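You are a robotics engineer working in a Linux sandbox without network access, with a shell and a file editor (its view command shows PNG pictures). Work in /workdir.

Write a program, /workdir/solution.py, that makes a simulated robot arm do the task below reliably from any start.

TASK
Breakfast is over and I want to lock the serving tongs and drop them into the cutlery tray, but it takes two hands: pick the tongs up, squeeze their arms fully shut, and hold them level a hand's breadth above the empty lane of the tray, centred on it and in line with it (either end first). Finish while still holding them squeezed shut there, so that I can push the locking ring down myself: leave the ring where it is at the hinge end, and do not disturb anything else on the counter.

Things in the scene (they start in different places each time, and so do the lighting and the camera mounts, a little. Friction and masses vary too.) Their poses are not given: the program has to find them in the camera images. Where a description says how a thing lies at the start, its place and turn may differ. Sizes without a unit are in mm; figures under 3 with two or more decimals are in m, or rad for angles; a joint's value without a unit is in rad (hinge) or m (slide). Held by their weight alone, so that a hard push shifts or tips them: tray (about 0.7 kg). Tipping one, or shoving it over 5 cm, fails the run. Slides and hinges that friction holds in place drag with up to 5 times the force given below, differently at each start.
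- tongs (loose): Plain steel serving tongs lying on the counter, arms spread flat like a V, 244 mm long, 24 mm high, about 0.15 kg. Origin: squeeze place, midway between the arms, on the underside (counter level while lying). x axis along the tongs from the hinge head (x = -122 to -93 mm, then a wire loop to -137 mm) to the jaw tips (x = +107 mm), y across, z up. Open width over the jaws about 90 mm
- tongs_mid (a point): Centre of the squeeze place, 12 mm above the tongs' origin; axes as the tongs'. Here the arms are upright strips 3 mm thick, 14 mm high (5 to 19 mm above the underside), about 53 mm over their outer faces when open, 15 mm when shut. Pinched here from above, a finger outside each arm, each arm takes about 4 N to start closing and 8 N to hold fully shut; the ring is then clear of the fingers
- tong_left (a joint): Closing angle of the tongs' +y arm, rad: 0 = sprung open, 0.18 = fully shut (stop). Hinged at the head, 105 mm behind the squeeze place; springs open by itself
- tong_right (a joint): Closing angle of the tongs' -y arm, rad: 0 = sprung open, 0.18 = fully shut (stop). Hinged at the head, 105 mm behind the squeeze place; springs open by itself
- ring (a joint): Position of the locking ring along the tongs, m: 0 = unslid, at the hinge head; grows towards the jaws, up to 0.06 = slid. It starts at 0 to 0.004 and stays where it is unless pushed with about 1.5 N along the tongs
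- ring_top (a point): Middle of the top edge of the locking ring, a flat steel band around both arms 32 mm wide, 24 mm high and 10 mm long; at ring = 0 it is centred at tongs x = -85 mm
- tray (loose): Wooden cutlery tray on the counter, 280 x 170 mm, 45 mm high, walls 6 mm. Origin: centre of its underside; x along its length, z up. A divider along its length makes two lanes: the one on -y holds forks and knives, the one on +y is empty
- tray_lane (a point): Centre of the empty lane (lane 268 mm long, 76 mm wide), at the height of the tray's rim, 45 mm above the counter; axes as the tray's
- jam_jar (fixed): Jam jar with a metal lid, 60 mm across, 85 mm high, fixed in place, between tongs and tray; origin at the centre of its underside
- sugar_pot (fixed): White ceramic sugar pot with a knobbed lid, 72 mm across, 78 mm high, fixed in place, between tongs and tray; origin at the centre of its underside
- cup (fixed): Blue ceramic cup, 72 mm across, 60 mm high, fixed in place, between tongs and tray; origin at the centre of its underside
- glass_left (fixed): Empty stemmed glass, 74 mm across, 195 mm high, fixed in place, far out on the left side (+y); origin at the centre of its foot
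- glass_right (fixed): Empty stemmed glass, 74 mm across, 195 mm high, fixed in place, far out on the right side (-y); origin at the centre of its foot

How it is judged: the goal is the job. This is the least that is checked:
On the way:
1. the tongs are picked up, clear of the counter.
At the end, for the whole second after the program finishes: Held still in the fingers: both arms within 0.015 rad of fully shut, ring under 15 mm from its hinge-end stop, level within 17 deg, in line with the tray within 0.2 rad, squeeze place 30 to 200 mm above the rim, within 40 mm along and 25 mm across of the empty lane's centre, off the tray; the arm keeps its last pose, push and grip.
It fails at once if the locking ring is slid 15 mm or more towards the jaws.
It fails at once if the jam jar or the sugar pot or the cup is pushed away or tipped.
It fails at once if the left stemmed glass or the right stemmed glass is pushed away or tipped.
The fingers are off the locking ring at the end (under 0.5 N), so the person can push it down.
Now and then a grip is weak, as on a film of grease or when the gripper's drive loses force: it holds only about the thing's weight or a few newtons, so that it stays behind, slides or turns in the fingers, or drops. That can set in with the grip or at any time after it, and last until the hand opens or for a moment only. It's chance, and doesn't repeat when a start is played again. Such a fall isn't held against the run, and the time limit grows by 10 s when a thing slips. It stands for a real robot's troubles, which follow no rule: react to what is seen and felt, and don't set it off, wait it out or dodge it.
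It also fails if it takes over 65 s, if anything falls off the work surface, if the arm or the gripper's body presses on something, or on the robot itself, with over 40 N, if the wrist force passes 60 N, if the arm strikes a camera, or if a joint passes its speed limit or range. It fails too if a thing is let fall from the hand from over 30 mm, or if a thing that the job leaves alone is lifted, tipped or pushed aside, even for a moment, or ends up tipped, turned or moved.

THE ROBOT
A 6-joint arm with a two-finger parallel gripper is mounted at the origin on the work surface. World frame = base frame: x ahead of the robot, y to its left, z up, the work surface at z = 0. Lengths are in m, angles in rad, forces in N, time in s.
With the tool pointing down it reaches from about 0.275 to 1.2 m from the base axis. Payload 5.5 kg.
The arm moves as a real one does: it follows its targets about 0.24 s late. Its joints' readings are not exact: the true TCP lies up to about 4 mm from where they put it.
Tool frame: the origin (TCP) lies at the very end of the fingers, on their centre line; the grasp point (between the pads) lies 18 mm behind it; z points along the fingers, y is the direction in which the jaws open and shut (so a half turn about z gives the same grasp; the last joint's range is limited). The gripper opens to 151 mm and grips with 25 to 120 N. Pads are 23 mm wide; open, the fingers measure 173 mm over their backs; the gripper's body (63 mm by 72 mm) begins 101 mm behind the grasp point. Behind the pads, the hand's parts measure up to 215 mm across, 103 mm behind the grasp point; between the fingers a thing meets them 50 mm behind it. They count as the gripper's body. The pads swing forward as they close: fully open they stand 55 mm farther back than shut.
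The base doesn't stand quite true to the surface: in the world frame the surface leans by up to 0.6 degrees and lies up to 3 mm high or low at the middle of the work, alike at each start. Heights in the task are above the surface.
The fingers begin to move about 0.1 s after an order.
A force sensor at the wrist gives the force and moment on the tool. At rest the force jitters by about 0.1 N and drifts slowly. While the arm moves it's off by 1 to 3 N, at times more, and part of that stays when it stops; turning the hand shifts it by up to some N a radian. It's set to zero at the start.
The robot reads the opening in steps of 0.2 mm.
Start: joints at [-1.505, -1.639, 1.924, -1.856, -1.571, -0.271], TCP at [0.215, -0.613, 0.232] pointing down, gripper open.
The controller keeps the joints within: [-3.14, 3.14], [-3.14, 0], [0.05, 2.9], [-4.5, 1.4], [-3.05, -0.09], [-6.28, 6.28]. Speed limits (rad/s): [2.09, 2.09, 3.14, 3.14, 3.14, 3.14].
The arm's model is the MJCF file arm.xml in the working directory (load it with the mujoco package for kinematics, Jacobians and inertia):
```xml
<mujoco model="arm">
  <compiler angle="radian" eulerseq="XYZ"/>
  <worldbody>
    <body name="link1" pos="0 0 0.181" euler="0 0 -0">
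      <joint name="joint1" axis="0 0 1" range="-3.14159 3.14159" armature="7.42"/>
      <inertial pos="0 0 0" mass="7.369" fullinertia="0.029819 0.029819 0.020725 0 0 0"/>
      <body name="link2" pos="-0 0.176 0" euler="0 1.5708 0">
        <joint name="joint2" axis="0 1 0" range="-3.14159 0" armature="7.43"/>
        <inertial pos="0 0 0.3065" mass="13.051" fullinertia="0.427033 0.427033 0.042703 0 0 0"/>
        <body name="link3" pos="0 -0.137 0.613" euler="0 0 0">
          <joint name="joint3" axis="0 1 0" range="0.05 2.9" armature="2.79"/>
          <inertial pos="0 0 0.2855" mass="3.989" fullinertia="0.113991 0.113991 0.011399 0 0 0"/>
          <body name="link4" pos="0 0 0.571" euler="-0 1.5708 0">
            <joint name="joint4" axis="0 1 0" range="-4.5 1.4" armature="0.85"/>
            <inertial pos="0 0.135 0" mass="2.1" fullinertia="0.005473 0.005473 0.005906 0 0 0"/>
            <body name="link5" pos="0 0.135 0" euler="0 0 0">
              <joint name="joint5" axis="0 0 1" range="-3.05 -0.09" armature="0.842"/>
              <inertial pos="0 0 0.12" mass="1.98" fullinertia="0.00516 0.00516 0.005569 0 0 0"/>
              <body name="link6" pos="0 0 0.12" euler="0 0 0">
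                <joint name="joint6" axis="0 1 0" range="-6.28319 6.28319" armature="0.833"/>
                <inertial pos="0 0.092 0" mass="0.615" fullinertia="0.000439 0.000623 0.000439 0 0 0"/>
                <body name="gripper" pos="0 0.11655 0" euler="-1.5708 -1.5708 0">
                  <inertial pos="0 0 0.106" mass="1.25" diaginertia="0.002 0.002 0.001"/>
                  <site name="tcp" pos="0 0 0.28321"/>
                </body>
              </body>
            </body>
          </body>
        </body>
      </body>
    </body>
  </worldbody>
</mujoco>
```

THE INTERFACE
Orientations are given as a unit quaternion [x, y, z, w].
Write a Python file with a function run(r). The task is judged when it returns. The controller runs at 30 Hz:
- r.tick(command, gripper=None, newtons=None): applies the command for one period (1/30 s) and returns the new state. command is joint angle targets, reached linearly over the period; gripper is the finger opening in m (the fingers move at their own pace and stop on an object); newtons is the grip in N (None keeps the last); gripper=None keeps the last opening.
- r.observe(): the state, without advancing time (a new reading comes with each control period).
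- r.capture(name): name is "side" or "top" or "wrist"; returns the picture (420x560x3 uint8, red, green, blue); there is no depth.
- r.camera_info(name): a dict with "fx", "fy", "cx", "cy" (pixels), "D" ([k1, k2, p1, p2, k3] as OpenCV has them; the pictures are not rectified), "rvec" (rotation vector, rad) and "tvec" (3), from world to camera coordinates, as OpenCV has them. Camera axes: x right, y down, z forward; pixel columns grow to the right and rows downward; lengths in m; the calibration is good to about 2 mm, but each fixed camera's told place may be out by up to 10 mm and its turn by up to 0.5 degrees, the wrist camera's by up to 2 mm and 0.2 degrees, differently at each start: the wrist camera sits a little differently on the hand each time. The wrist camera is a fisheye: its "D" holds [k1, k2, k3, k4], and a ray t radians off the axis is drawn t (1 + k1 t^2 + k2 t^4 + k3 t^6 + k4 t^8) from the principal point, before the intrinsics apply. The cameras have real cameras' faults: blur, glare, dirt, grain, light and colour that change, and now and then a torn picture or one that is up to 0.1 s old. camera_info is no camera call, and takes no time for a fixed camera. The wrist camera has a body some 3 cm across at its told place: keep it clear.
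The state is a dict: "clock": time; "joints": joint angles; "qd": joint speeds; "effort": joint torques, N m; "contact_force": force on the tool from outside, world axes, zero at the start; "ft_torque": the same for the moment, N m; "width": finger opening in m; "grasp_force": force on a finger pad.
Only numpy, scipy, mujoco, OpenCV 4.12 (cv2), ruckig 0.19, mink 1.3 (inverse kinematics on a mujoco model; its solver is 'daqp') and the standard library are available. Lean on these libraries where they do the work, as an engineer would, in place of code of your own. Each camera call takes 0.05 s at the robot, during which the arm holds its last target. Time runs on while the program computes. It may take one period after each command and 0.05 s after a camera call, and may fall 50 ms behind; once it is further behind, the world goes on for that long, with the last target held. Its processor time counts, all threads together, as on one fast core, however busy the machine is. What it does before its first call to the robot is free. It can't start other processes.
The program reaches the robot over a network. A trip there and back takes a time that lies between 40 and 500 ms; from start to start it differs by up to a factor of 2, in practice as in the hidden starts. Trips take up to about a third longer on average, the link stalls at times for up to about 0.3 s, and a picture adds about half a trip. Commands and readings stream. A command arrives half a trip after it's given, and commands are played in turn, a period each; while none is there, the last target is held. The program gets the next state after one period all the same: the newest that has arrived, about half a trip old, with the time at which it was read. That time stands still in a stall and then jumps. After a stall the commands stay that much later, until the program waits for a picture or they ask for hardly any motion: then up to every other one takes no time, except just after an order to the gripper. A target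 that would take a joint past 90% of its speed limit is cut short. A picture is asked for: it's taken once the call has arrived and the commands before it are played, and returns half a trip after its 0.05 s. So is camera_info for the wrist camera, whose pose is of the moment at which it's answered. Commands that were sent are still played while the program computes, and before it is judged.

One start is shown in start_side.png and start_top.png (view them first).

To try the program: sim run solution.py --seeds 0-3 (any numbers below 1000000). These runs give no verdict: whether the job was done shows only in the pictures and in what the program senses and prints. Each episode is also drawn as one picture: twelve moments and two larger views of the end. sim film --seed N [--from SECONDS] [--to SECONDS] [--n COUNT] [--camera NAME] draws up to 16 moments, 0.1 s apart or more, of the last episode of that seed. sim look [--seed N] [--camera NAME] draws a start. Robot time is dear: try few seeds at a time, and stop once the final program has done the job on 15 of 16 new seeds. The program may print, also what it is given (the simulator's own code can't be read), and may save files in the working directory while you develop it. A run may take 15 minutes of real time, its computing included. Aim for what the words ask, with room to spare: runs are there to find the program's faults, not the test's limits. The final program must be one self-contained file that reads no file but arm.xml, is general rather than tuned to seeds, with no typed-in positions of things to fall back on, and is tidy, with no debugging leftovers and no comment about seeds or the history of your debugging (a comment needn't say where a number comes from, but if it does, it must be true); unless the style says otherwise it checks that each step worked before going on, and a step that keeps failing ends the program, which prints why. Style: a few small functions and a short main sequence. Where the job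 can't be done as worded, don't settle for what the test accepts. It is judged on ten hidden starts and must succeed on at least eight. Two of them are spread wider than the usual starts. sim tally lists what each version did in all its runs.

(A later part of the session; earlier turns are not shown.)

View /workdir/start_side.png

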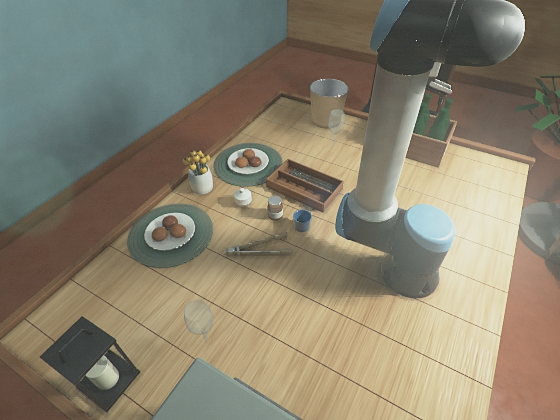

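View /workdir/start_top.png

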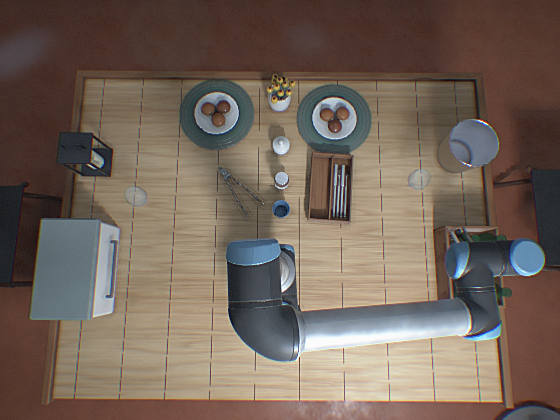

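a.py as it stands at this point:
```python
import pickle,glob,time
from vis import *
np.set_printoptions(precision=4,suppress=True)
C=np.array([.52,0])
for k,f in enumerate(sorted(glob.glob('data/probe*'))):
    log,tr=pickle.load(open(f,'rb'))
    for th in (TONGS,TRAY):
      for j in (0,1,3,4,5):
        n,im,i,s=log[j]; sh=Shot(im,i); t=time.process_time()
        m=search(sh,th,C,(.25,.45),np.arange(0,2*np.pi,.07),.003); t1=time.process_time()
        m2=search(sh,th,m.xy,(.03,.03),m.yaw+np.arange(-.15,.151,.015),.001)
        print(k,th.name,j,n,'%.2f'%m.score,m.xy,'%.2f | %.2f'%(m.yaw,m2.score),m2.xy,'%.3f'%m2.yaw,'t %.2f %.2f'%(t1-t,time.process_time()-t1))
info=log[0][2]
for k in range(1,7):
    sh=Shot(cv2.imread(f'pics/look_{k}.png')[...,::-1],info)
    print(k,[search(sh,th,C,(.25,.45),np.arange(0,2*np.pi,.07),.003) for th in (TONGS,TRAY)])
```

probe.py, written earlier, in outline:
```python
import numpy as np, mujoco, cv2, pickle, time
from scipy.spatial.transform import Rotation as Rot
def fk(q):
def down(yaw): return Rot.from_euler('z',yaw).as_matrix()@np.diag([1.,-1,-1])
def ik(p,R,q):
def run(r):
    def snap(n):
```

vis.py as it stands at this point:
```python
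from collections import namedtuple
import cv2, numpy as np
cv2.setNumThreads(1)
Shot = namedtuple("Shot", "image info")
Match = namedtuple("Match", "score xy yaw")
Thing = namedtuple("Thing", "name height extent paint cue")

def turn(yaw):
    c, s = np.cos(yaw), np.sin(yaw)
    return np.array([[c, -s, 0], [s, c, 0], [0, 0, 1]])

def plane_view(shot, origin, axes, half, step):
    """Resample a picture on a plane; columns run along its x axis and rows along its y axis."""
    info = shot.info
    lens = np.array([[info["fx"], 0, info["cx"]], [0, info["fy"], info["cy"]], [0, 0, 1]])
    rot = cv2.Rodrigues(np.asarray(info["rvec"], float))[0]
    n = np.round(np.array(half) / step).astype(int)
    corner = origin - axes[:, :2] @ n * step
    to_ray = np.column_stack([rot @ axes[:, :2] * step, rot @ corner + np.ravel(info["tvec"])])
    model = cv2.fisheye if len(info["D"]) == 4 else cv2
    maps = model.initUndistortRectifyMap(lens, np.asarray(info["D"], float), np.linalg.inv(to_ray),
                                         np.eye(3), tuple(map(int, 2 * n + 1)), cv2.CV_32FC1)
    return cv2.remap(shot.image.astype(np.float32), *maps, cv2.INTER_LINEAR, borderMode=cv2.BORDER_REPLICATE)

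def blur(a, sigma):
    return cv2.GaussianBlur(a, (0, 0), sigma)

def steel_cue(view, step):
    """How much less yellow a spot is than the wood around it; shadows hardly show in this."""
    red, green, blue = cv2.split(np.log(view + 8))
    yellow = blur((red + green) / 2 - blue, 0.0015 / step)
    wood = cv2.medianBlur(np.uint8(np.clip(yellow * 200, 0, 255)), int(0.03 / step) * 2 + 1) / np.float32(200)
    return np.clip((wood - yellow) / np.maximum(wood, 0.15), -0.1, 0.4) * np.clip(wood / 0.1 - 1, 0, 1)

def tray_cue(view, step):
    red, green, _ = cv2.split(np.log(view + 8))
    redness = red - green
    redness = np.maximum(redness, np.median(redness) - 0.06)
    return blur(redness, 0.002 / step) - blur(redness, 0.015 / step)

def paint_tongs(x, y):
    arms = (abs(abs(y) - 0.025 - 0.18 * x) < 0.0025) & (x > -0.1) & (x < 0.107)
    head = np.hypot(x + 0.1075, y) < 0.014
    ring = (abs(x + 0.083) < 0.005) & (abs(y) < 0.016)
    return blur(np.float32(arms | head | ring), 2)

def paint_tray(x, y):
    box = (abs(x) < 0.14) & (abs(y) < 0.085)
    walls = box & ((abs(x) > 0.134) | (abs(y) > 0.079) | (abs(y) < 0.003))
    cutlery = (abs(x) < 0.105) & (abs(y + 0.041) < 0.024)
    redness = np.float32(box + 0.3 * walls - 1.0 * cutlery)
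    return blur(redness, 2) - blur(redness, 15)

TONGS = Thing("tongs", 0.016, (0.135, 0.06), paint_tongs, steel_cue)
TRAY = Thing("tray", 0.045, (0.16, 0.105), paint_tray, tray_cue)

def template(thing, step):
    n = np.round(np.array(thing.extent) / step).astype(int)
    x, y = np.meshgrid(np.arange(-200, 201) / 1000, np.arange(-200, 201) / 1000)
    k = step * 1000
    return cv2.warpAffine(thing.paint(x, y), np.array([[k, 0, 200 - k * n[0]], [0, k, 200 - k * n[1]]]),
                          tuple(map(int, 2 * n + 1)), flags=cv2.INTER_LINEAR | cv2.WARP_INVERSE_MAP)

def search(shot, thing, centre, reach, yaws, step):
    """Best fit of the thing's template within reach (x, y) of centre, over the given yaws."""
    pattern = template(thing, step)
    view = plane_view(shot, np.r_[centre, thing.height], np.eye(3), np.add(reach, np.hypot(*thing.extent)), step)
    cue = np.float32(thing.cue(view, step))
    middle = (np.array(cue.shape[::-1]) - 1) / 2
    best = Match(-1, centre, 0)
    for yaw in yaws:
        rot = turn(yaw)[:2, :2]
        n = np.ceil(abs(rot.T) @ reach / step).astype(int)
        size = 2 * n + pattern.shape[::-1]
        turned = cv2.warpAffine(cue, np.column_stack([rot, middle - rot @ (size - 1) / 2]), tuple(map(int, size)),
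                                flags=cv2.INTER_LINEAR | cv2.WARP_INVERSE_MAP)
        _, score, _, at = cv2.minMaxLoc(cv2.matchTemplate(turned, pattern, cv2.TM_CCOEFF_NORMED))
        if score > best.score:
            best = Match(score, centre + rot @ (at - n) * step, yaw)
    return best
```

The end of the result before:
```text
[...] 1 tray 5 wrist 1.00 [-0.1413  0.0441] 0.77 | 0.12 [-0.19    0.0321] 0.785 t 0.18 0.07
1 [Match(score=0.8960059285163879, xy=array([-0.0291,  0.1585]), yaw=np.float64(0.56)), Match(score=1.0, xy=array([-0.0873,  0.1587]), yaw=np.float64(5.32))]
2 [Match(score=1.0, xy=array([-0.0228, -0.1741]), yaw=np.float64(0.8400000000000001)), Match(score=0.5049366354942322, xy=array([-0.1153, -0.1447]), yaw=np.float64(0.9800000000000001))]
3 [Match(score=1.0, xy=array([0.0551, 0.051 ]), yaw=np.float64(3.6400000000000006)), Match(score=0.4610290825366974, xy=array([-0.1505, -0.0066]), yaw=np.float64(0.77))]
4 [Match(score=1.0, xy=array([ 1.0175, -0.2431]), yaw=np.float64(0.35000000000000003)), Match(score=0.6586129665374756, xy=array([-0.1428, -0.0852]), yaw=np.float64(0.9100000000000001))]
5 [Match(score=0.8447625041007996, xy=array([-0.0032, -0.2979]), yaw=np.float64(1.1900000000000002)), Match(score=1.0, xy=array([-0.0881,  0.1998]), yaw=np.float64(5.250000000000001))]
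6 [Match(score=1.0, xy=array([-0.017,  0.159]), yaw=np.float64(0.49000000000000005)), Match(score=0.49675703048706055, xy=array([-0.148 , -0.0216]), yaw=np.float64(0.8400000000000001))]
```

```bash
cd /workdir; python - <<'E'
s=open('vis.py').read()
a=s.index("        _, score, _, at")
s=s[:a]+'''        u, v = np.arange(-n[0], n[0] + 1)[None], np.arange(-n[1], n[1] + 1)[:, None]
        dx, dy = ((row[0] * u + row[1] * v) * step for row in rot)
        scores = correlate(turned, pattern) * ((abs(dx) <= reach[0]) & (abs(dy) <= reach[1]))
        at = np.unravel_index(scores.argmax(), scores.shape)
        if scores[at] > best.score:
            best = Match(scores[at], centre + np.array([dx[at], dy[at]]), yaw)
    return best

def correlate(cue, pattern):
    """Normalised correlation, with a floor on the contrast so that blank patches score nothing."""
    pattern = (pattern - pattern.mean()) / pattern.std() / pattern.size
    product = cv2.matchTemplate(cue, pattern, cv2.TM_CCORR)
    mean, square = (cv2.blur(a, pattern.shape[::-1], anchor=(0, 0))[:len(product), :product.shape[1]]
                    for a in (cue, cue * cue))
    return product / np.sqrt(square - mean * mean + 0.01 ** 2)
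'''
open('vis.py','w').write(s)
E
python a.py
```

```text
0 tongs 0 top 0.70 [ 0.4615 -0.3003] 5.25 | 0.71 [ 0.4619 -0.2989] 5.235 t 0.36 0.06
0 tongs 1 side 0.68 [ 0.4662 -0.2905] 5.25 | 0.69 [ 0.4653 -0.291 ] 5.220 t 0.22 0.05
0 tongs 3 wrist 0.83 [ 0.4507 -0.2998] 5.25 | 0.84 [ 0.4511 -0.2984] 5.250 t 0.22 0.06
0 tongs 4 wrist 0.82 [ 0.4492 -0.2972] 5.25 | 0.84 [ 0.4506 -0.2975] 5.250 t 0.22 0.05
0 tongs 5 wrist 0.60 [ 0.4553 -0.3075] 5.25 | 0.60 [ 0.4557 -0.3061] 5.265 t 0.22 0.06
0 tray 0 top 0.36 [0.4513 0.2542] 5.81 | 0.36 [0.4531 0.2556] 5.810 t 0.23 0.09
0 tray 1 side 0.56 [0.4301 0.2786] 5.81 | 0.56 [0.4314 0.279 ] 5.825 t 0.23 0.09
0 tray 3 wrist 0.31 [ 0.5693 -0.1546] 1.54 | 0.31 [ 0.5692 -0.1556] 1.540 t 0.22 0.08
0 tray 4 wrist 0.32 [0.4365 0.245 ] 5.81 | 0.32 [0.4365 0.245 ] 5.795 t 0.22 0.09
0 tray 5 wrist 0.23 [0.3707 0.1034] 5.81 | 0.21 [0.3721 0.1038] 5.795 t 0.22 0.09
1 tongs 0 top 0.76 [0.5159 0.208 ] 2.73 | 0.77 [0.5172 0.2086] 2.745 t 0.21 0.05
1 tongs 1 side 0.79 [0.5209 0.1895] 2.73 | 0.81 [0.5214 0.1882] 2.745 t 0.22 0.05
1 tongs 3 wrist 0.67 [0.5245 0.1977] 2.73 | 0.67 [0.5241 0.1968] 2.745 t 0.22 0.05
1 tongs 4 wrist 0.57 [0.5272 0.1965] 2.73 | 0.56 [0.5281 0.1961] 2.745 t 0.21 0.05
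1 tongs 5 wrist 0.82 [0.5233 0.195 ] 2.73 | 0.84 [0.5242 0.1946] 2.745 t 0.22 0.06
1 tray 0 top 0.41 [ 0.5113 -0.1924] 6.16 | 0.42 [ 0.5101 -0.1943] 6.175 t 0.22 0.08
1 tray 1 side 0.40 [ 0.5128 -0.1805] 6.16 | 0.40 [ 0.5138 -0.1806] 6.160 t 0.22 0.08
1 tray 3 wrist 0.68 [ 0.5243 -0.2091] 6.16 | 0.70 [ 0.5234 -0.208 ] 6.190 t 0.22 0.08
1 tray 4 wrist 0.67 [ 0.5243 -0.2091] 6.16 | 0.70 [ 0.5233 -0.209 ] 6.190 t 0.22 0.08
1 tray 5 wrist 0.40 [0.3034 0.0192] 2.17 | 0.40 [0.3037 0.0206] 2.170 t 0.21 0.09
1 [Match(score=np.float32(0.73313797), xy=array([0.5159, 0.208 ]), yaw=np.float64(2.7300000000000004)), Match(score=np.float32(0.40718463), xy=array([ 0.5113, -0.1924]), yaw=np.float64(6.16))]
2 [Match(score=np.float32(0.6970498), xy=array([ 0.4559, -0.2792]), yaw=np.float64(5.250000000000001)), Match(score=np.float32(0.33854085), xy=array([0.3656, 0.1263]), yaw=np.float64(2.7300000000000004))]
3 [Match(score=np.float32(0.73427856), xy=array([0.5798, 0.2365]), yaw=np.float64(1.61)), Match(score=np.float32(0.4165777), xy=array([ 0.4476, -0.273 ]), yaw=np.float64(5.8100000000000005))]
4 [Match(score=np.float32(0.7955842), xy=array([ 0.4935, -0.2518]), yaw=np.float64(2.1)), Match(score=np.float32(0.43647584), xy=array([0.4714, 0.2176]), yaw=np.float64(5.670000000000001))]
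5 [Match(score=np.float32(0.66690296), xy=array([ 0.5521, -0.2311]), yaw=np.float64(0.28)), Match(score=np.float32(0.41630203), xy=array([0.3768, 0.2837]), yaw=np.float64(6.16))]
6 [Match(score=np.float32(0.59096754), xy=array([0.373 , 0.4246]), yaw=np.float64(1.7500000000000002)), Match(score=np.float32(0.2678606), xy=array([ 0.4469, -0.2082]), yaw=np.float64(5.74))]
```

```bash
cd /workdir; for s in 7 8 9 10 11 12 13 14 15 16; do sim look --seed $s --camera top; done | tail -1; cat > b.py <<'E'
import pickle,glob,time
from vis import *
np.set_printoptions(precision=3,suppress=True)
C=np.array([.52,0])
shots=[]
for k,f in enumerate(sorted(glob.glob('data/probe*'))):
    log,tr=pickle.load(open(f,'rb'))
    for j in ((0,1,5),(0,1,3,4))[k]: shots.append(Shot(*log[j][1:3]))
for k in [2,3,4,5,6]+list(range(9,19)): shots.append(Shot(cv2.imread(f'pics/look_{k}.png')[...,::-1],log[0][2]))
def mk(dark,lo,hi,wall,cut,clipv):
    def cue(view,step):
        r,g,b=cv2.split(np.log(blur(view,lo/1000/step)+8))
        v=r-g-dark*g
        v=np.maximum(v,np.median(v)-clipv)
        return v-blur(v,hi/1000/step)
    def paint(x,y):
        box = (abs(x) < 0.14) & (abs(y) < 0.085)
        walls = box & ((abs(x) > 0.134) | (abs(y) > 0.079) | (abs(y) < 0.003))
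        cutlery = (abs(x) < 0.105) & (abs(y + 0.041) < 0.024)
        v=blur(np.float32(box + wall * walls - cut * cutlery),lo)
        return v-blur(v,hi)
    return TRAY._replace(cue=cue,paint=paint)
from multiprocessing import Pool
def ev(p):
    th=mk(*p); out=[]
    for sh in shots:
        ms=[search(sh,th,np.array([.52,y]),(.25,.22),np.arange(0,2*np.pi,.1),.004) for y in (-.22,.22)]
        ms.sort(key=lambda m:-m.score); out.append('%.2f/%.2f(%.1f)'%(ms[0].score,ms[1].score,ms[0].yaw))
    return str(p)+'\n'+' '.join(out)
for o in Pool(4).map(ev,[(0,4,15,.3,1,.06),(0,4,40,.3,1,.06),(0,4,40,.3,1,.0),(.2,4,40,0,.8,.03),(.4,4,40,0,.6,.03),(.2,4,20,0,.8,.03),(.2,4,80,0,.8,.03),(.1,4,40,0,.9,.03)]): print(o)
E
python b.py
```

```text
picture: /workdir/pics/look_18.png
(0, 4, 15, 0.3, 1, 0.06)
0.43/0.23(5.8) 0.63/0.31(5.8) 0.24/0.23(4.7) 0.60/0.30(6.2) 0.47/0.26(6.1) 0.72/0.36(6.2) 0.73/0.34(6.2) 0.43/0.23(5.9) 0.56/0.33(5.8) 0.57/0.24(5.7) 0.57/0.24(6.2) 0.41/0.23(5.8) 0.58/0.26(0.0) 0.39/0.24(3.1) 0.47/0.26(0.0) 0.61/0.27(6.2) 0.50/0.40(5.8) 0.58/0.29(5.8) 0.37/0.21(6.2) 0.57/0.22(0.1) 0.62/0.30(6.1) 0.50/0.22(0.3)
(0, 4, 40, 0.3, 1, 0.06)
0.67/0.30(5.8) 0.76/0.36(5.8) 0.38/0.33(5.8) 0.78/0.37(6.2) 0.66/0.33(6.1) 0.83/0.38(6.2) 0.84/0.37(6.2) 0.66/0.30(5.9) 0.71/0.38(5.8) 0.76/0.32(5.7) 0.73/0.33(6.2) 0.64/0.34(5.8) 0.74/0.30(0.0) 0.64/0.39(6.2) 0.49/0.31(0.0) 0.80/0.42(6.2) 0.63/0.39(5.8) 0.76/0.33(5.8) 0.59/0.29(6.2) 0.74/0.29(0.1) 0.80/0.34(6.1) 0.71/0.28(0.3)
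(0, 4, 40, 0.3, 1, 0.0)
0.65/0.28(5.8) 0.77/0.30(5.8) 0.31/0.28(6.0) 0.77/0.32(6.2) 0.67/0.27(6.1) 0.82/0.35(6.2) 0.82/0.33(6.2) 0.65/0.27(5.9) 0.69/0.29(5.8) 0.75/0.29(5.7) 0.72/0.28(6.2) 0.62/0.27(5.7) 0.74/0.27(0.0) 0.61/0.26(6.2) 0.49/0.33(0.0) 0.82/0.32(6.2) 0.64/0.36(5.8) 0.78/0.33(5.8) 0.51/0.27(6.2) 0.75/0.26(0.1) 0.83/0.30(6.1) 0.71/0.26(0.3)
(0.2, 4, 40, 0, 0.8, 0.03)
0.68/0.36(5.8) 0.67/0.34(5.8) 0.65/0.34(5.8) 0.78/0.31(6.2) 0.58/0.34(6.1) 0.86/0.38(6.2) 0.85/0.34(6.2) 0.67/0.36(5.9) 0.71/0.36(5.8) 0.71/0.35(5.7) 0.68/0.33(6.2) 0.65/0.30(5.8) 0.74/0.30(0.0) 0.59/0.34(6.2) 0.48/0.32(0.0) 0.78/0.38(6.2) 0.65/0.38(5.8) 0.70/0.35(5.8) 0.67/0.30(6.1) 0.74/0.28(0.1) 0.76/0.35(6.1) 0.69/0.29(0.3)
(0.4, 4, 40, 0, 0.6, 0.03)
0.64/0.37(5.8) 0.57/0.39(5.8) 0.69/0.39(5.8) 0.75/0.32(6.2) 0.55/0.33(6.2) 0.82/0.37(6.2) 0.82/0.37(6.2) 0.63/0.32(5.9) 0.69/0.34(5.8) 0.63/0.36(5.7) 0.61/0.34(6.2) 0.59/0.33(5.8) 0.71/0.38(0.0) 0.54/0.35(6.2) 0.45/0.35(0.0) 0.75/0.37(6.2) 0.64/0.33(5.8) 0.64/0.35(5.8) 0.65/0.31(6.1) 0.67/0.28(0.1) 0.70/0.34(6.1) 0.62/0.30(0.3)
(0.2, 4, 20, 0, 0.8, 0.03)
0.55/0.29(5.8) 0.62/0.33(5.8) 0.58/0.36(5.8) 0.67/0.36(6.2) 0.43/0.28(6.1) 0.82/0.46(6.2) 0.79/0.32(6.2) 0.55/0.29(5.9) 0.65/0.34(5.8) 0.64/0.33(5.7) 0.62/0.31(6.2) 0.55/0.27(5.8) 0.68/0.30(0.0) 0.48/0.33(6.2) 0.47/0.26(0.0) 0.69/0.36(6.2) 0.57/0.39(5.8) 0.61/0.40(5.8) 0.53/0.24(6.1) 0.66/0.29(0.1) 0.68/0.36(6.1) 0.60/0.25(0.3)
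(0.2, 4, 80, 0, 0.8, 0.03)
0.72/0.42(5.8) 0.68/0.47(5.8) 0.56/0.41(5.8) 0.82/0.37(6.2) 0.65/0.39(6.1) 0.88/0.42(6.2) 0.88/0.39(6.2) 0.72/0.38(5.9) 0.71/0.36(5.8) 0.74/0.41(5.7) 0.71/0.38(6.2) 0.72/0.36(5.7) 0.75/0.36(0.0) 0.62/0.35(6.2) 0.55/0.41(0.0) 0.80/0.48(6.2) 0.69/0.53(5.8) 0.71/0.37(5.8) 0.71/0.35(6.1) 0.76/0.38(0.1) 0.76/0.36(6.1) 0.71/0.42(0.3)
(0.1, 4, 40, 0, 0.9, 0.03)
0.68/0.32(5.8) 0.72/0.35(5.8) 0.48/0.31(5.8) 0.79/0.30(6.2) 0.62/0.35(6.1) 0.87/0.37(6.2) 0.87/0.35(6.2) 0.68/0.34(5.9) 0.71/0.36(5.8) 0.74/0.33(5.7) 0.73/0.31(6.2) 0.67/0.30(5.8) 0.74/0.30(0.0) 0.62/0.33(6.2) 0.49/0.32(0.0) 0.80/0.38(6.2) 0.64/0.40(5.8) 0.73/0.33(5.8) 0.64/0.29(6.2) 0.77/0.28(0.1) 0.79/0.35(6.1) 0.72/0.28(0.3)
```

```bash
cd /workdir; python - <<'E'
s=open('vis.py').read()
a=s.index("def tray_cue"); b=s.index("def paint_tongs")
s=s[:a]+'''def tray_cue(view, step):
    red, green, _ = cv2.split(np.log(blur(view, 0.004 / step) + 8))
    brown = red - 1.2 * green
    brown = np.maximum(brown, np.median(brown) - 0.03)
    return brown - blur(brown, 0.04 / step)

'''+s[b:]
a=s.index("    walls = "); b=s.index("TONGS =")
s=s[:a]+'''    cutlery = (abs(x) < 0.105) & (abs(y + 0.041) < 0.024)
    brown = blur(np.float32(box - 0.8 * cutlery), 4)
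    return brown - blur(brown, 40)

'''+s[b:]
open('vis.py','w').write(s)
E
cat > mot.py <<'E'
import mink, mujoco
from ruckig import InputParameter, OutputParameter, Result, Ruckig, Synchronization
DT=1/30
class Arm:
    def __init__(self, r):
        self.r = r
        self.config = mink.Configuration(mujoco.MjModel.from_xml_path("arm.xml"))
        self.task = mink.FrameTask("tcp", "site", position_cost=1.0, orientation_cost=1.0)
        self.state = r.observe()
        self.config.update(np.array(self.state["joints"]))
        tcp = self.config.get_transform_frame_to_world("tcp", "site").as_matrix()
        self.plan = InputParameter(4)
        self.plan.synchronization = Synchronization.Phase
        self.plan.current_position = [*tcp[:3, 3], np.arctan2(tcp[1, 0], tcp[0, 0])]
    @property
    def pose(self):
        return np.array(self.plan.current_position)
    def tick(self, **grip):
        goal = np.eye(4)
        goal[:3, :3], goal[:3, 3] = turn(self.pose[3]) * [1, -1, -1], self.pose[:3]
        self.task.set_target(mink.SE3.from_matrix(goal))
        for _ in range(2):
            self.config.integrate_inplace(mink.solve_ik(self.config, [self.task], DT, "daqp", limits=[]), DT)
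        self.state = self.r.tick(self.config.q, **grip)
    def move(self, goal, speed=0.4, until=lambda: False):
        self.plan.target_position = list(goal)
        self.plan.max_velocity = [speed] * 3 + [1.6]
        self.plan.max_acceleration = [0.9] * 3 + [3.5]
        self.plan.max_jerk = [6.0] * 3 + [20.0]
        planner, out, result = Ruckig(4, DT), OutputParameter(4), Result.Working
        while result == Result.Working:
            if until():
                return False
            result = planner.update(self.plan, out)
            out.pass_to_input(self.plan)
            self.tick()
        return True
    def wait(self, seconds, **grip):
        for _ in range(round(seconds / DT)):
            self.tick(**grip)
    def settle(self):
        for _ in range(60):
            self.tick()
            if abs(self.state["joints"] - self.config.q).max() < 0.002:
                break
E
cat > rec.py <<'E'
import pickle,time,traceback
class Rec:
    def __init__(s,r): s.r=r; s.shots=[]; s.tr=[]
    def tick(s,c,**k):
        st=s.r.tick(c,**k); s.tr.append((np.array(c),k,st)); return st
    def observe(s): return s.r.observe()
    def capture(s,n):
        im=s.r.capture(n); s.shots.append([n,im,None,s.r.observe()]); return im
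    def camera_info(s,n):
        i=s.r.camera_info(n)
        for sh in s.shots:
            if sh[0]==n and sh[2] is None: sh[2]=i
        return i
_run=run
def run(r):
    R=Rec(r)
    try: _run(R)
    finally:
        f=f'data/run_{int(R.shots[0][1].sum())}.pkl'; print(f)
        pickle.dump((R.shots,R.tr),open(f,'wb'))
E
cat > p2.py <<'E'
def run(r):
    arm=Arm(r)
    def shot(n): return Shot(r.capture(n),r.camera_info(n))
    sh=shot('top'); C=np.array([.52,0])
    to,tr=[search(sh,th,C,(.25,.45),np.arange(0,2*np.pi,.07),.003) for th in (TONGS,TRAY)]; print(to,tr)
    def near(y,per=2*np.pi): return arm.pose[3]+(y-arm.pose[3]+per/2)%per-per/2
    arm.move(arm.pose+[0,0,.07,0])
    y=near(tr.yaw,np.pi); arm.move([*(tr.xy-.1*turn(y)[:2,0]),.22,y]); arm.settle()
    for _ in range(2): tr=search(shot('wrist'),TRAY,tr.xy,(.04,.04),tr.yaw+np.arange(-.15,.151,.015),.001); print(tr)
    y=near(to.yaw+np.pi); arm.move([*(to.xy-.03*turn(y)[:2,0]),.13,y]); arm.settle()
    for _ in range(2): to=search(shot('wrist'),TONGS,to.xy,(.04,.04),to.yaw+np.arange(-.15,.151,.015),.001); print(to)
    y=near(to.yaw+np.pi)
    def touch(xy,w,z0):
        arm.move([*xy,.05,y]); arm.wait(.8,gripper=w,newtons=60); arm.move([*xy,z0,y]); arm.settle(); arm.wait(.2)
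        f0=arm.state['contact_force'][2]
        print('touch',w,arm.move([*xy,-.025,y],.004,lambda:arm.state['contact_force'][2]-f0>3),arm.pose[2],arm.state['clock'])
        arm.move(arm.pose+[0,0,.01,0],.05); arm.move([*xy,.05,y])
    touch(to.xy+.085*turn(to.yaw)[:2,0],.015,.012)
    touch(to.xy,.08,.004)
    arm.move([*to.xy,.005,y],.1); arm.settle(); shot('wrist')
    arm.wait(1.5,gripper=0.,newtons=60); print(arm.state); shot('wrist')
    arm.move([*to.xy,.14,y],.2); arm.settle(); shot('wrist'); shot('side'); print(arm.state)
    arm.move([*(tr.xy+.041*turn(tr.yaw)[:2,1]),.14,near(tr.yaw,np.pi)]); arm.settle(); shot('wrist'); shot('side');shot('top'); print(arm.state)
E
cat vis.py mot.py p2.py rec.py > probe2.py; sim run probe2.py --seeds 3
```

```text
seed 3: ran (38.9 s, 0.84 s of it while the program computed)
  peaks (forces smoothed over 0.04 s; joint_speed as a share of its limit): {'wrist_N': 59.24, 'joint_speed': 0.58}
  printed:
    Match(score=np.float32(0.72762644), xy=array([0.55413969, 0.23914531]), yaw=np.float64(1.6800000000000002)) Match(score=np.float32(0.7080334), xy=array([ 0.44839485, -0.28256274]), yaw=np.float64(5.880000000000001))
    Match(score=np.float32(0.8885183), xy=array([ 0.44679494, -0.27326541]), yaw=np.float64(5.8950000000000005))
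    Match(score=np.float32(0.8886877), xy=array([ 0.44679494, -0.27326541]), yaw=np.float64(5.8950000000000005))
    Match(score=np.float32(0.85912526), xy=array([0.55304982, 0.24908575]), yaw=np.float64(1.68))
    Match(score=np.float32(0.8596843), xy=array([0.55304982, 0.24908575]), yaw=np.float64(1.6799999999999997))
    touch 0.015 False 0.0003699462225655245 16.25
    touch 0.08 False -0.010696720444101127 24.1083
    {'clock': 28.9083, 'joints': array([ 0.13224776, -1.50350362,  2.2464608 , -2.31867941, -1.57064253,
            1.59398165]), 'qd': array([-0.00249597, -0.00018014, -0.00184492,  0.00222502,  0.00228699,
            0.00018395]), 'effort': array([ -0.77162259, -27.21957291, -22.64152602,  -1.52821804,
            -0.39680633,  -0.40987338]), 'contact_force': array([-0.84378733,  0.53386819, 28.4528087 ]), 'ft_torque': array([ 0.31964192,  0.50179637, -0.37969114]), 'grasp_force': 61.07259761909745, 'width': 0.00989}
    {'clock': 31.5667, 'joints': array([ 0.13223432, -1.65377913,  2.11281112, -2.02967536, -1.57077904,
            1.5938181 ]), 'qd': array([-0.00047298, -0.00636138, -0.00652333,  0.01034654, -0.00032224,
            0.00022367]), 'effort': array([-3.94634803e-01, -3.64977863e+01, -4.50805021e+01, -4.70522479e+00,
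           -2.61186236e-02,  3.18298438e-03]), 'contact_force': array([ 0.25551801, -0.26241715, -1.74103799]), 'ft_torque': array([ 0.04989078, -0.01629033,  0.00210981]), 'grasp_force': 61.24890801229412, 'width': 0.00946}
    {'clock': 35.6333, 'joints': array([-0.81220317, -1.82066595,  2.24540304, -1.99524966, -1.57080061,
           -0.42300127]), 'qd': array([-0.00147996,  0.00178222, -0.00142285, -0.00103349,  0.00111731,
           -0.00868407]), 'effort': array([ 3.99390875e-02, -2.10189167e+01, -4.60595689e+01, -4.81415352e+00,
            1.60094453e-02,  7.48112856e-02]), 'contact_force': array([-0.72473042,  0.00980824, -1.56597564]), 'ft_torque': array([0.01986528, 0.0556963 , 0.00379095]), 'grasp_force': 61.24938776367344, 'width': 0.00946}
    data/run_84537585.pkl
seed 3 drawn, picture: /workdir/pics/film_3_3.png
1 run
```

```bash
cd /workdir; cat > c.py <<'E'
import pickle,sys,cv2,numpy as np
from probe import fk
np.set_printoptions(precision=2,suppress=True)
sh,tr=pickle.load(open(sys.argv[1],'rb'))
for c,k,s in tr:
    t=s['clock']
    if 15.4<t<17.2 or 23.4<t<24.9 or 27.3<t<29.8: print('%.2f cmd %.1f z %.1f w %.1f g %.1f'%(t,fk(c)[0][2]*1e3,fk(s['joints'])[0][2]*1e3,s['width']*1e3,s['grasp_force']),s['contact_force'])
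W=[s[1] for s in sh if s[0]=='wrist'][-4:]
I=[cv2.resize(w[90:290,190:370,::-1],None,fx=2.7,fy=2.7,interpolation=cv2.INTER_CUBIC) for w in W]
S=[cv2.resize(s[1][60:300,150:420,::-1],None,fx=2.4,fy=2.4,interpolation=cv2.INTER_CUBIC) for s in sh if s[0]!='wrist'][-3:]
cv2.imwrite('m.png',np.vstack([np.hstack(I),np.hstack(S)]))
E
python c.py data/run_84537585.pkl
```

View /workdir/m.png

```text
15.41 cmd 3.7 z 5.9 w 15.0 g 0.0 [-0.02 -0.43 -0.35]
15.43 cmd 3.6 z 5.9 w 15.0 g 0.0 [ 0.09 -0.33 -0.34]
15.47 cmd 3.4 z 5.7 w 15.0 g 0.0 [ 0.   -0.46 -0.54]
15.52 cmd 3.3 z 5.5 w 15.0 g 0.0 [ 0.25 -0.48 -0.48]
15.54 cmd 3.2 z 5.4 w 15.0 g 0.0 [ 0.27 -0.59 -0.55]
15.57 cmd 3.0 z 5.3 w 15.0 g 0.0 [ 0.15 -0.64 -0.71]
15.62 cmd 2.9 z 5.1 w 15.0 g 0.0 [ 0.18 -0.33 -0.28]
15.64 cmd 2.8 z 5.0 w 15.0 g 0.0 [ 0.36 -0.3  -0.23]
15.68 cmd 2.6 z 4.8 w 15.0 g 0.0 [ 0.34 -0.39 -0.39]
15.72 cmd 2.5 z 4.7 w 15.0 g 0.0 [ 0.49 -0.59 -0.5 ]
15.75 cmd 2.4 z 4.6 w 15.0 g 0.0 [ 0.53 -0.43 -0.34]
15.78 cmd 2.2 z 4.4 w 15.0 g 0.0 [ 0.62 -0.42 -0.37]
15.80 cmd 2.1 z 4.4 w 15.0 g 0.0 [ 0.55 -0.52 -0.32]
15.85 cmd 2.0 z 4.2 w 15.0 g 0.0 [ 0.37 -0.45 -0.34]
15.88 cmd 1.8 z 4.0 w 15.0 g 0.0 [ 0.39 -0.54 -0.34]
15.91 cmd 1.7 z 3.9 w 15.0 g 0.0 [ 0.54 -0.46 -0.37]
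15.93 cmd 1.6 z 3.8 w 15.0 g 0.0 [ 0.29 -0.59 -0.04]
15.98 cmd 1.4 z 3.6 w 15.0 g 0.0 [ 0.55 -0.89 -0.12]
16.00 cmd 1.3 z 3.6 w 15.0 g 0.0 [ 0.58 -0.66 -0.22]
16.05 cmd 1.2 z 3.4 w 15.0 g 0.0 [ 0.31 -0.64 -0.49]
16.08 cmd 1.0 z 3.2 w 15.0 g 0.0 [ 0.26 -0.47 -0.74]
16.12 cmd 0.9 z 3.1 w 15.0 g 0.0 [ 0.09 -0.52 -0.42]
16.13 cmd 0.8 z 3.0 w 15.0 g 0.0 [ 0.31 -0.67 -0.36]
16.18 cmd 0.6 z 2.8 w 15.0 g 0.0 [ 0.33 -0.84 -0.27]
16.21 cmd 0.5 z 2.7 w 15.0 g 0.0 [ 0.34 -0.68 -0.24]
16.25 cmd 0.4 z 2.6 w 15.0 g 3.1 [-1.87 -1.58  6.29]
16.27 cmd 0.3 z 2.6 w 15.0 g 4.8 [-3.62 -2.16  9.45]
16.31 cmd 0.4 z 2.6 w 15.0 g 6.6 [-5.19 -2.78 13.09]
16.35 cmd 1.0 z 2.5 w 15.0 g 8.8 [-7.14 -3.65 17.36]
16.38 cmd 2.1 z 2.5 w 15.0 g 10.6 [-8.77 -4.37 20.87]
16.42 cmd 3.6 z 2.5 w 15.0 g 12.3 [-10.73  -5.03  24.61]
16.44 cmd 5.2 z 2.5 w 15.0 g 13.6 [-11.62  -5.36  27.14]
16.46 cmd 6.9 z 2.5 w 15.0 g 14.5 [-12.48  -5.82  28.92]
16.51 cmd 8.4 z 2.4 w 15.0 g 17.2 [-14.85  -6.93  34.04]
16.55 cmd 9.5 z 2.4 w 15.0 g 19.4 [-16.81  -7.67  38.56]
16.58 cmd 10.1 z 2.4 w 15.0 g 21.1 [-18.61  -8.23  42.02]
16.61 cmd 10.4 z 2.4 w 15.0 g 22.4 [-19.6   -8.59  44.68]
16.63 cmd 10.4 z 2.4 w 15.0 g 23.7 [-20.86  -9.2   47.27]
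16.67 cmd 10.4 z 2.4 w 15.0 g 24.9 [-21.97  -9.68  49.7 ]
16.72 cmd 10.7 z 2.4 w 15.0 g 23.9 [-21.44  -9.54  47.67]
16.74 cmd 11.4 z 2.4 w 15.0 g 21.5 [-19.51  -8.79  42.64]
16.77 cmd 12.7 z 2.5 w 15.0 g 15.6 [-14.62  -6.79  30.66]
16.81 cmd 15.0 z 2.6 w 15.0 g 7.6 [-8.79 -4.19 14.49]
16.85 cmd 18.1 z 2.8 w 15.0 g 0.0 [ 0.18 -0.44 -1.38]
16.88 cmd 21.9 z 3.2 w 15.0 g 0.0 [-0.07 -0.07 -1.33]
16.92 cmd 26.1 z 4.1 w 15.0 g 0.0 [-0.36  0.23 -0.43]
16.95 cmd 30.5 z 4.9 w 15.0 g 0.0 [-0.28  0.15 -0.16]
16.98 cmd 34.9 z 5.8 w 15.0 g 0.0 [-0.09 -0.29 -0.42]
17.02 cmd 39.0 z 6.5 w 15.0 g 0.0 [ 0.31 -0.12 -0.04]
17.03 cmd 42.7 z 6.9 w 15.0 g 0.0 [ 0.24 -0.09  0.09]
17.07 cmd 45.7 z 7.7 w 15.0 g 0.0 [ 0.32 -0.07 -0.2 ]
17.11 cmd 47.9 z 8.3 w 15.0 g 0.0 [ 0.64 -0.21 -0.07]
17.14 cmd 49.1 z 8.9 w 15.0 g 0.0 [ 0.47  0.17 -1.03]
17.18 cmd 49.8 z 9.6 w 15.0 g 0.0 [ 0.58  0.2  -1.25]
23.42 cmd -7.9 z -5.7 w 80.0 g 0.0 [ 0.61 -0.36 -0.44]
23.44 cmd -8.0 z -5.8 w 80.0 g 0.0 [ 0.68 -0.18 -0.38]
23.48 cmd -8.2 z -5.9 w 80.0 g 0.0 [ 0.58 -0.12 -0.44]
23.51 cmd -8.3 z -6.1 w 80.0 g 0.0 [ 0.4  -0.3  -0.52]
23.54 cmd -8.4 z -6.2 w 80.0 g 0.0 [ 0.53 -0.16 -0.55]
23.58 cmd -8.6 z -6.4 w 80.0 g 0.0 [ 0.45 -0.37 -0.66]
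23.62 cmd -8.7 z -6.5 w 80.0 g 0.0 [ 0.58 -0.18 -0.51]
23.65 cmd -8.8 z -6.6 w 80.0 g 0.0 [ 0.66 -0.08 -0.4 ]
23.68 cmd -9.0 z -6.8 w 80.0 g 0.0 [ 0.53 -0.21 -0.56]
23.72 cmd -9.1 z -6.9 w 80.0 g 0.0 [ 0.36 -0.04 -0.51]
23.74 cmd -9.2 z -7.0 w 80.0 g 0.0 [ 0.34  0.07 -0.39]
23.78 cmd -9.4 z -7.2 w 80.0 g 0.0 [ 0.24 -0.09 -0.47]
23.82 cmd -9.5 z -7.3 w 80.0 g 0.0 [ 0.29  0.1  -0.27]
23.85 cmd -9.6 z -7.4 w 80.0 g 0.0 [ 0.12 -0.05 -0.29]
23.88 cmd -9.8 z -7.6 w 80.0 g 0.0 [ 0.18  0.03 -0.16]
23.91 cmd -9.9 z -7.7 w 80.0 g 0.0 [ 0.26  0.03 -0.2 ]
23.94 cmd -10.0 z -7.8 w 80.0 g 0.0 [ 0.3   0.12 -0.06]
23.98 cmd -10.2 z -8.0 w 80.0 g 0.0 [ 0.24 -0.26 -0.21]
24.01 cmd -10.3 z -8.1 w 80.0 g 0.0 [ 0.3  -0.04 -0.09]
24.04 cmd -10.4 z -8.2 w 80.0 g 0.0 [ 0.4  -0.05 -0.1 ]
24.07 cmd -10.6 z -8.3 w 80.0 g 0.0 [ 0.36 -0.07 -0.4 ]
24.11 cmd -10.7 z -8.5 w 80.0 g 2.1 [-0.49 -0.33  3.54]
24.15 cmd -10.8 z -8.5 w 80.0 g 5.2 [-3.71 -1.02 10.06]
24.18 cmd -10.7 z -8.5 w 80.0 g 6.7 [-4.91 -1.29 13.18]
24.20 cmd -10.1 z -8.6 w 80.0 g 8.2 [-6.19 -1.63 16.09]
24.25 cmd -9.0 z -8.6 w 80.0 g 11.2 [-8.91 -2.17 22.17]
24.27 cmd -7.5 z -8.6 w 80.0 g 12.7 [-10.31  -2.4   25.04]
24.32 cmd -5.8 z -8.7 w 80.0 g 15.2 [-12.25  -3.07  30.19]
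24.33 cmd -4.2 z -8.7 w 80.2 g 16.2 [-13.26  -3.01  32.12]
24.37 cmd -2.7 z -8.7 w 80.2 g 18.2 [-14.97  -3.5   36.27]
24.38 cmd -1.5 z -8.7 w 80.2 g 19.2 [-15.81  -3.56  38.22]
24.43 cmd -0.9 z -8.8 w 80.2 g 22.2 [-18.59  -4.42  44.35]
24.47 cmd -0.7 z -8.8 w 80.2 g 24.3 [-20.17  -4.95  48.57]
24.50 cmd -0.7 z -8.8 w 80.2 g 26.2 [-21.9   -5.15  52.33]
24.52 cmd -0.7 z -8.8 w 80.2 g 27.4 [-22.93  -5.54  54.64]
24.57 cmd -0.4 z -8.8 w 80.2 g 27.3 [-23.34  -5.5   54.48]
24.58 cmd 0.3 z -8.8 w 80.2 g 26.8 [-22.82  -5.47  53.35]
24.62 cmd 1.7 z -8.8 w 80.2 g 22.8 [-19.77  -4.75  45.6 ]
24.68 cmd 3.9 z -8.5 w 80.2 g 5.9 [-6.7  -2.05 11.53]
24.72 cmd 7.2 z -8.3 w 80.0 g 0.0 [ 0.3  -0.26 -1.03]
24.75 cmd 11.2 z -7.7 w 80.0 g 0.0 [ 0.25 -0.3  -0.72]
24.78 cmd 15.9 z -7.0 w 80.0 g 0.0 [ 0.04 -0.29 -0.56]
24.79 cmd 20.9 z -6.8 w 80.0 g 0.0 [-0.12 -0.19 -0.72]
24.82 cmd 26.1 z -5.9 w 80.0 g 0.0 [ 0.27  0.05 -0.94]
24.87 cmd 31.3 z -4.9 w 80.0 g 0.0 [ 0.26 -0.13 -0.37]
27.44 cmd 5.0 z 5.0 w 80.0 g 0.0 [ 0.43 -0.39 -0.49]
27.48 cmd 5.0 z 5.0 w 80.0 g 0.0 [ 0.29 -0.31 -0.33]
27.48 cmd 5.0 z 5.0 w 80.0 g 0.0 [ 0.39 -0.45 -0.3 ]
27.54 cmd 5.0 z 5.0 w 80.0 g 0.0 [ 0.23 -0.35 -0.59]
27.56 cmd 5.0 z 5.0 w 80.0 g 0.0 [ 0.41 -0.27 -0.54]
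27.57 cmd 5.0 z 5.0 w 80.0 g 0.0 [ 0.32 -0.44 -0.51]
27.62 cmd 5.0 z 5.0 w 80.0 g 0.0 [ 0.43 -0.25 -0.54]
27.68 cmd 5.0 z 5.0 w 80.0 g 0.0 [ 0.22 -0.32 -0.44]
27.71 cmd 5.0 z 5.0 w 80.0 g 0.0 [ 0.32 -0.48 -0.49]
27.74 cmd 5.0 z 5.0 w 80.0 g 0.0 [ 0.43 -0.4  -0.54]
27.77 cmd 5.0 z 5.0 w 80.0 g 0.0 [ 0.39 -0.42 -0.41]
27.81 cmd 5.0 z 5.0 w 80.0 g 0.0 [ 0.24 -0.38 -0.46]
27.84 cmd 5.0 z 5.0 w 76.1 g 0.0 [ 0.38 -0.33 -0.65]
27.86 cmd 5.0 z 5.0 w 73.7 g 0.0 [ 0.44 -0.6  -0.6 ]
27.89 cmd 5.0 z 5.0 w 68.4 g 0.0 [ 0.34 -0.41 -0.62]
27.93 cmd 5.0 z 5.0 w 63.0 g 0.0 [ 0.47 -0.66 -0.74]
27.98 cmd 5.0 z 5.0 w 55.3 g 5.0 [-0.9   0.51  8.52]
28.00 cmd 5.0 z 5.3 w 51.2 g 5.5 [ 0.53  1.05 10.63]
28.04 cmd 5.0 z 5.7 w 44.5 g 6.3 [ 0.11  1.57 12.8 ]
28.06 cmd 5.0 z 5.8 w 41.9 g 6.6 [ 0.2   1.62 13.34]
28.09 cmd 5.0 z 6.0 w 36.5 g 7.2 [ 0.07  1.54 14.6 ]
28.13 cmd 5.0 z 6.2 w 29.9 g 8.0 [ 0.03  1.76 16.18]
28.17 cmd 5.0 z 6.3 w 24.7 g 8.7 [ 0.1   1.76 17.28]
28.21 cmd 5.0 z 6.4 w 18.1 g 10.6 [-1.91  0.95 21.07]
28.24 cmd 5.0 z 6.5 w 12.9 g 27.1 [-6.89 -0.45 41.43]
28.27 cmd 5.0 z 7.1 w 9.9 g 60.2 [ 1.53  0.15 26.2 ]
28.30 cmd 5.0 z 7.2 w 9.9 g 60.9 [-0.95  0.53 27.14]
28.33 cmd 5.0 z 7.2 w 9.9 g 61.1 [-0.92  0.35 28.46]
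28.37 cmd 5.0 z 7.2 w 9.9 g 61.1 [-1.03  0.57 28.54]
28.40 cmd 5.0 z 7.2 w 9.9 g 61.1 [-0.89  0.42 28.43]
28.44 cmd 5.0 z 7.2 w 9.9 g 61.1 [-0.84  0.45 28.41]
28.47 cmd 5.0 z 7.2 w 9.9 g 61.1 [-0.93  0.47 28.42]
28.49 cmd 5.0 z 7.2 w 9.9 g 61.1 [-0.83  0.48 28.41]
28.54 cmd 5.0 z 7.2 w 9.9 g 61.1 [-0.72  0.44 28.39]
28.57 cmd 5.0 z 7.2 w 9.9 g 61.1 [-0.77  0.5  28.44]
28.61 cmd 5.0 z 7.2 w 9.9 g 61.1 [-0.81  0.52 28.48]
28.64 cmd 5.0 z 7.2 w 9.9 g 61.1 [-0.91  0.4  28.55]
28.68 cmd 5.0 z 7.2 w 9.9 g 61.1 [-0.82  0.46 28.44]
28.70 cmd 5.0 z 7.2 w 9.9 g 61.1 [-0.97  0.54 28.44]
28.73 cmd 5.0 z 7.2 w 9.9 g 61.1 [-0.75  0.42 28.53]
28.77 cmd 5.0 z 7.2 w 9.9 g 61.1 [-0.8   0.4  28.43]
28.81 cmd 5.0 z 7.2 w 9.9 g 61.1 [-0.99  0.39 28.44]
28.84 cmd 5.0 z 7.2 w 9.9 g 61.1 [-0.81  0.54 28.48]
28.88 cmd 5.0 z 7.2 w 9.9 g 61.1 [-0.91  0.44 28.48]
28.91 cmd 5.0 z 7.2 w 9.9 g 61.1 [-0.84  0.53 28.45]
29.77 cmd 5.0 z 7.2 w 9.9 g 61.1 [-0.75  0.57 28.55]
```

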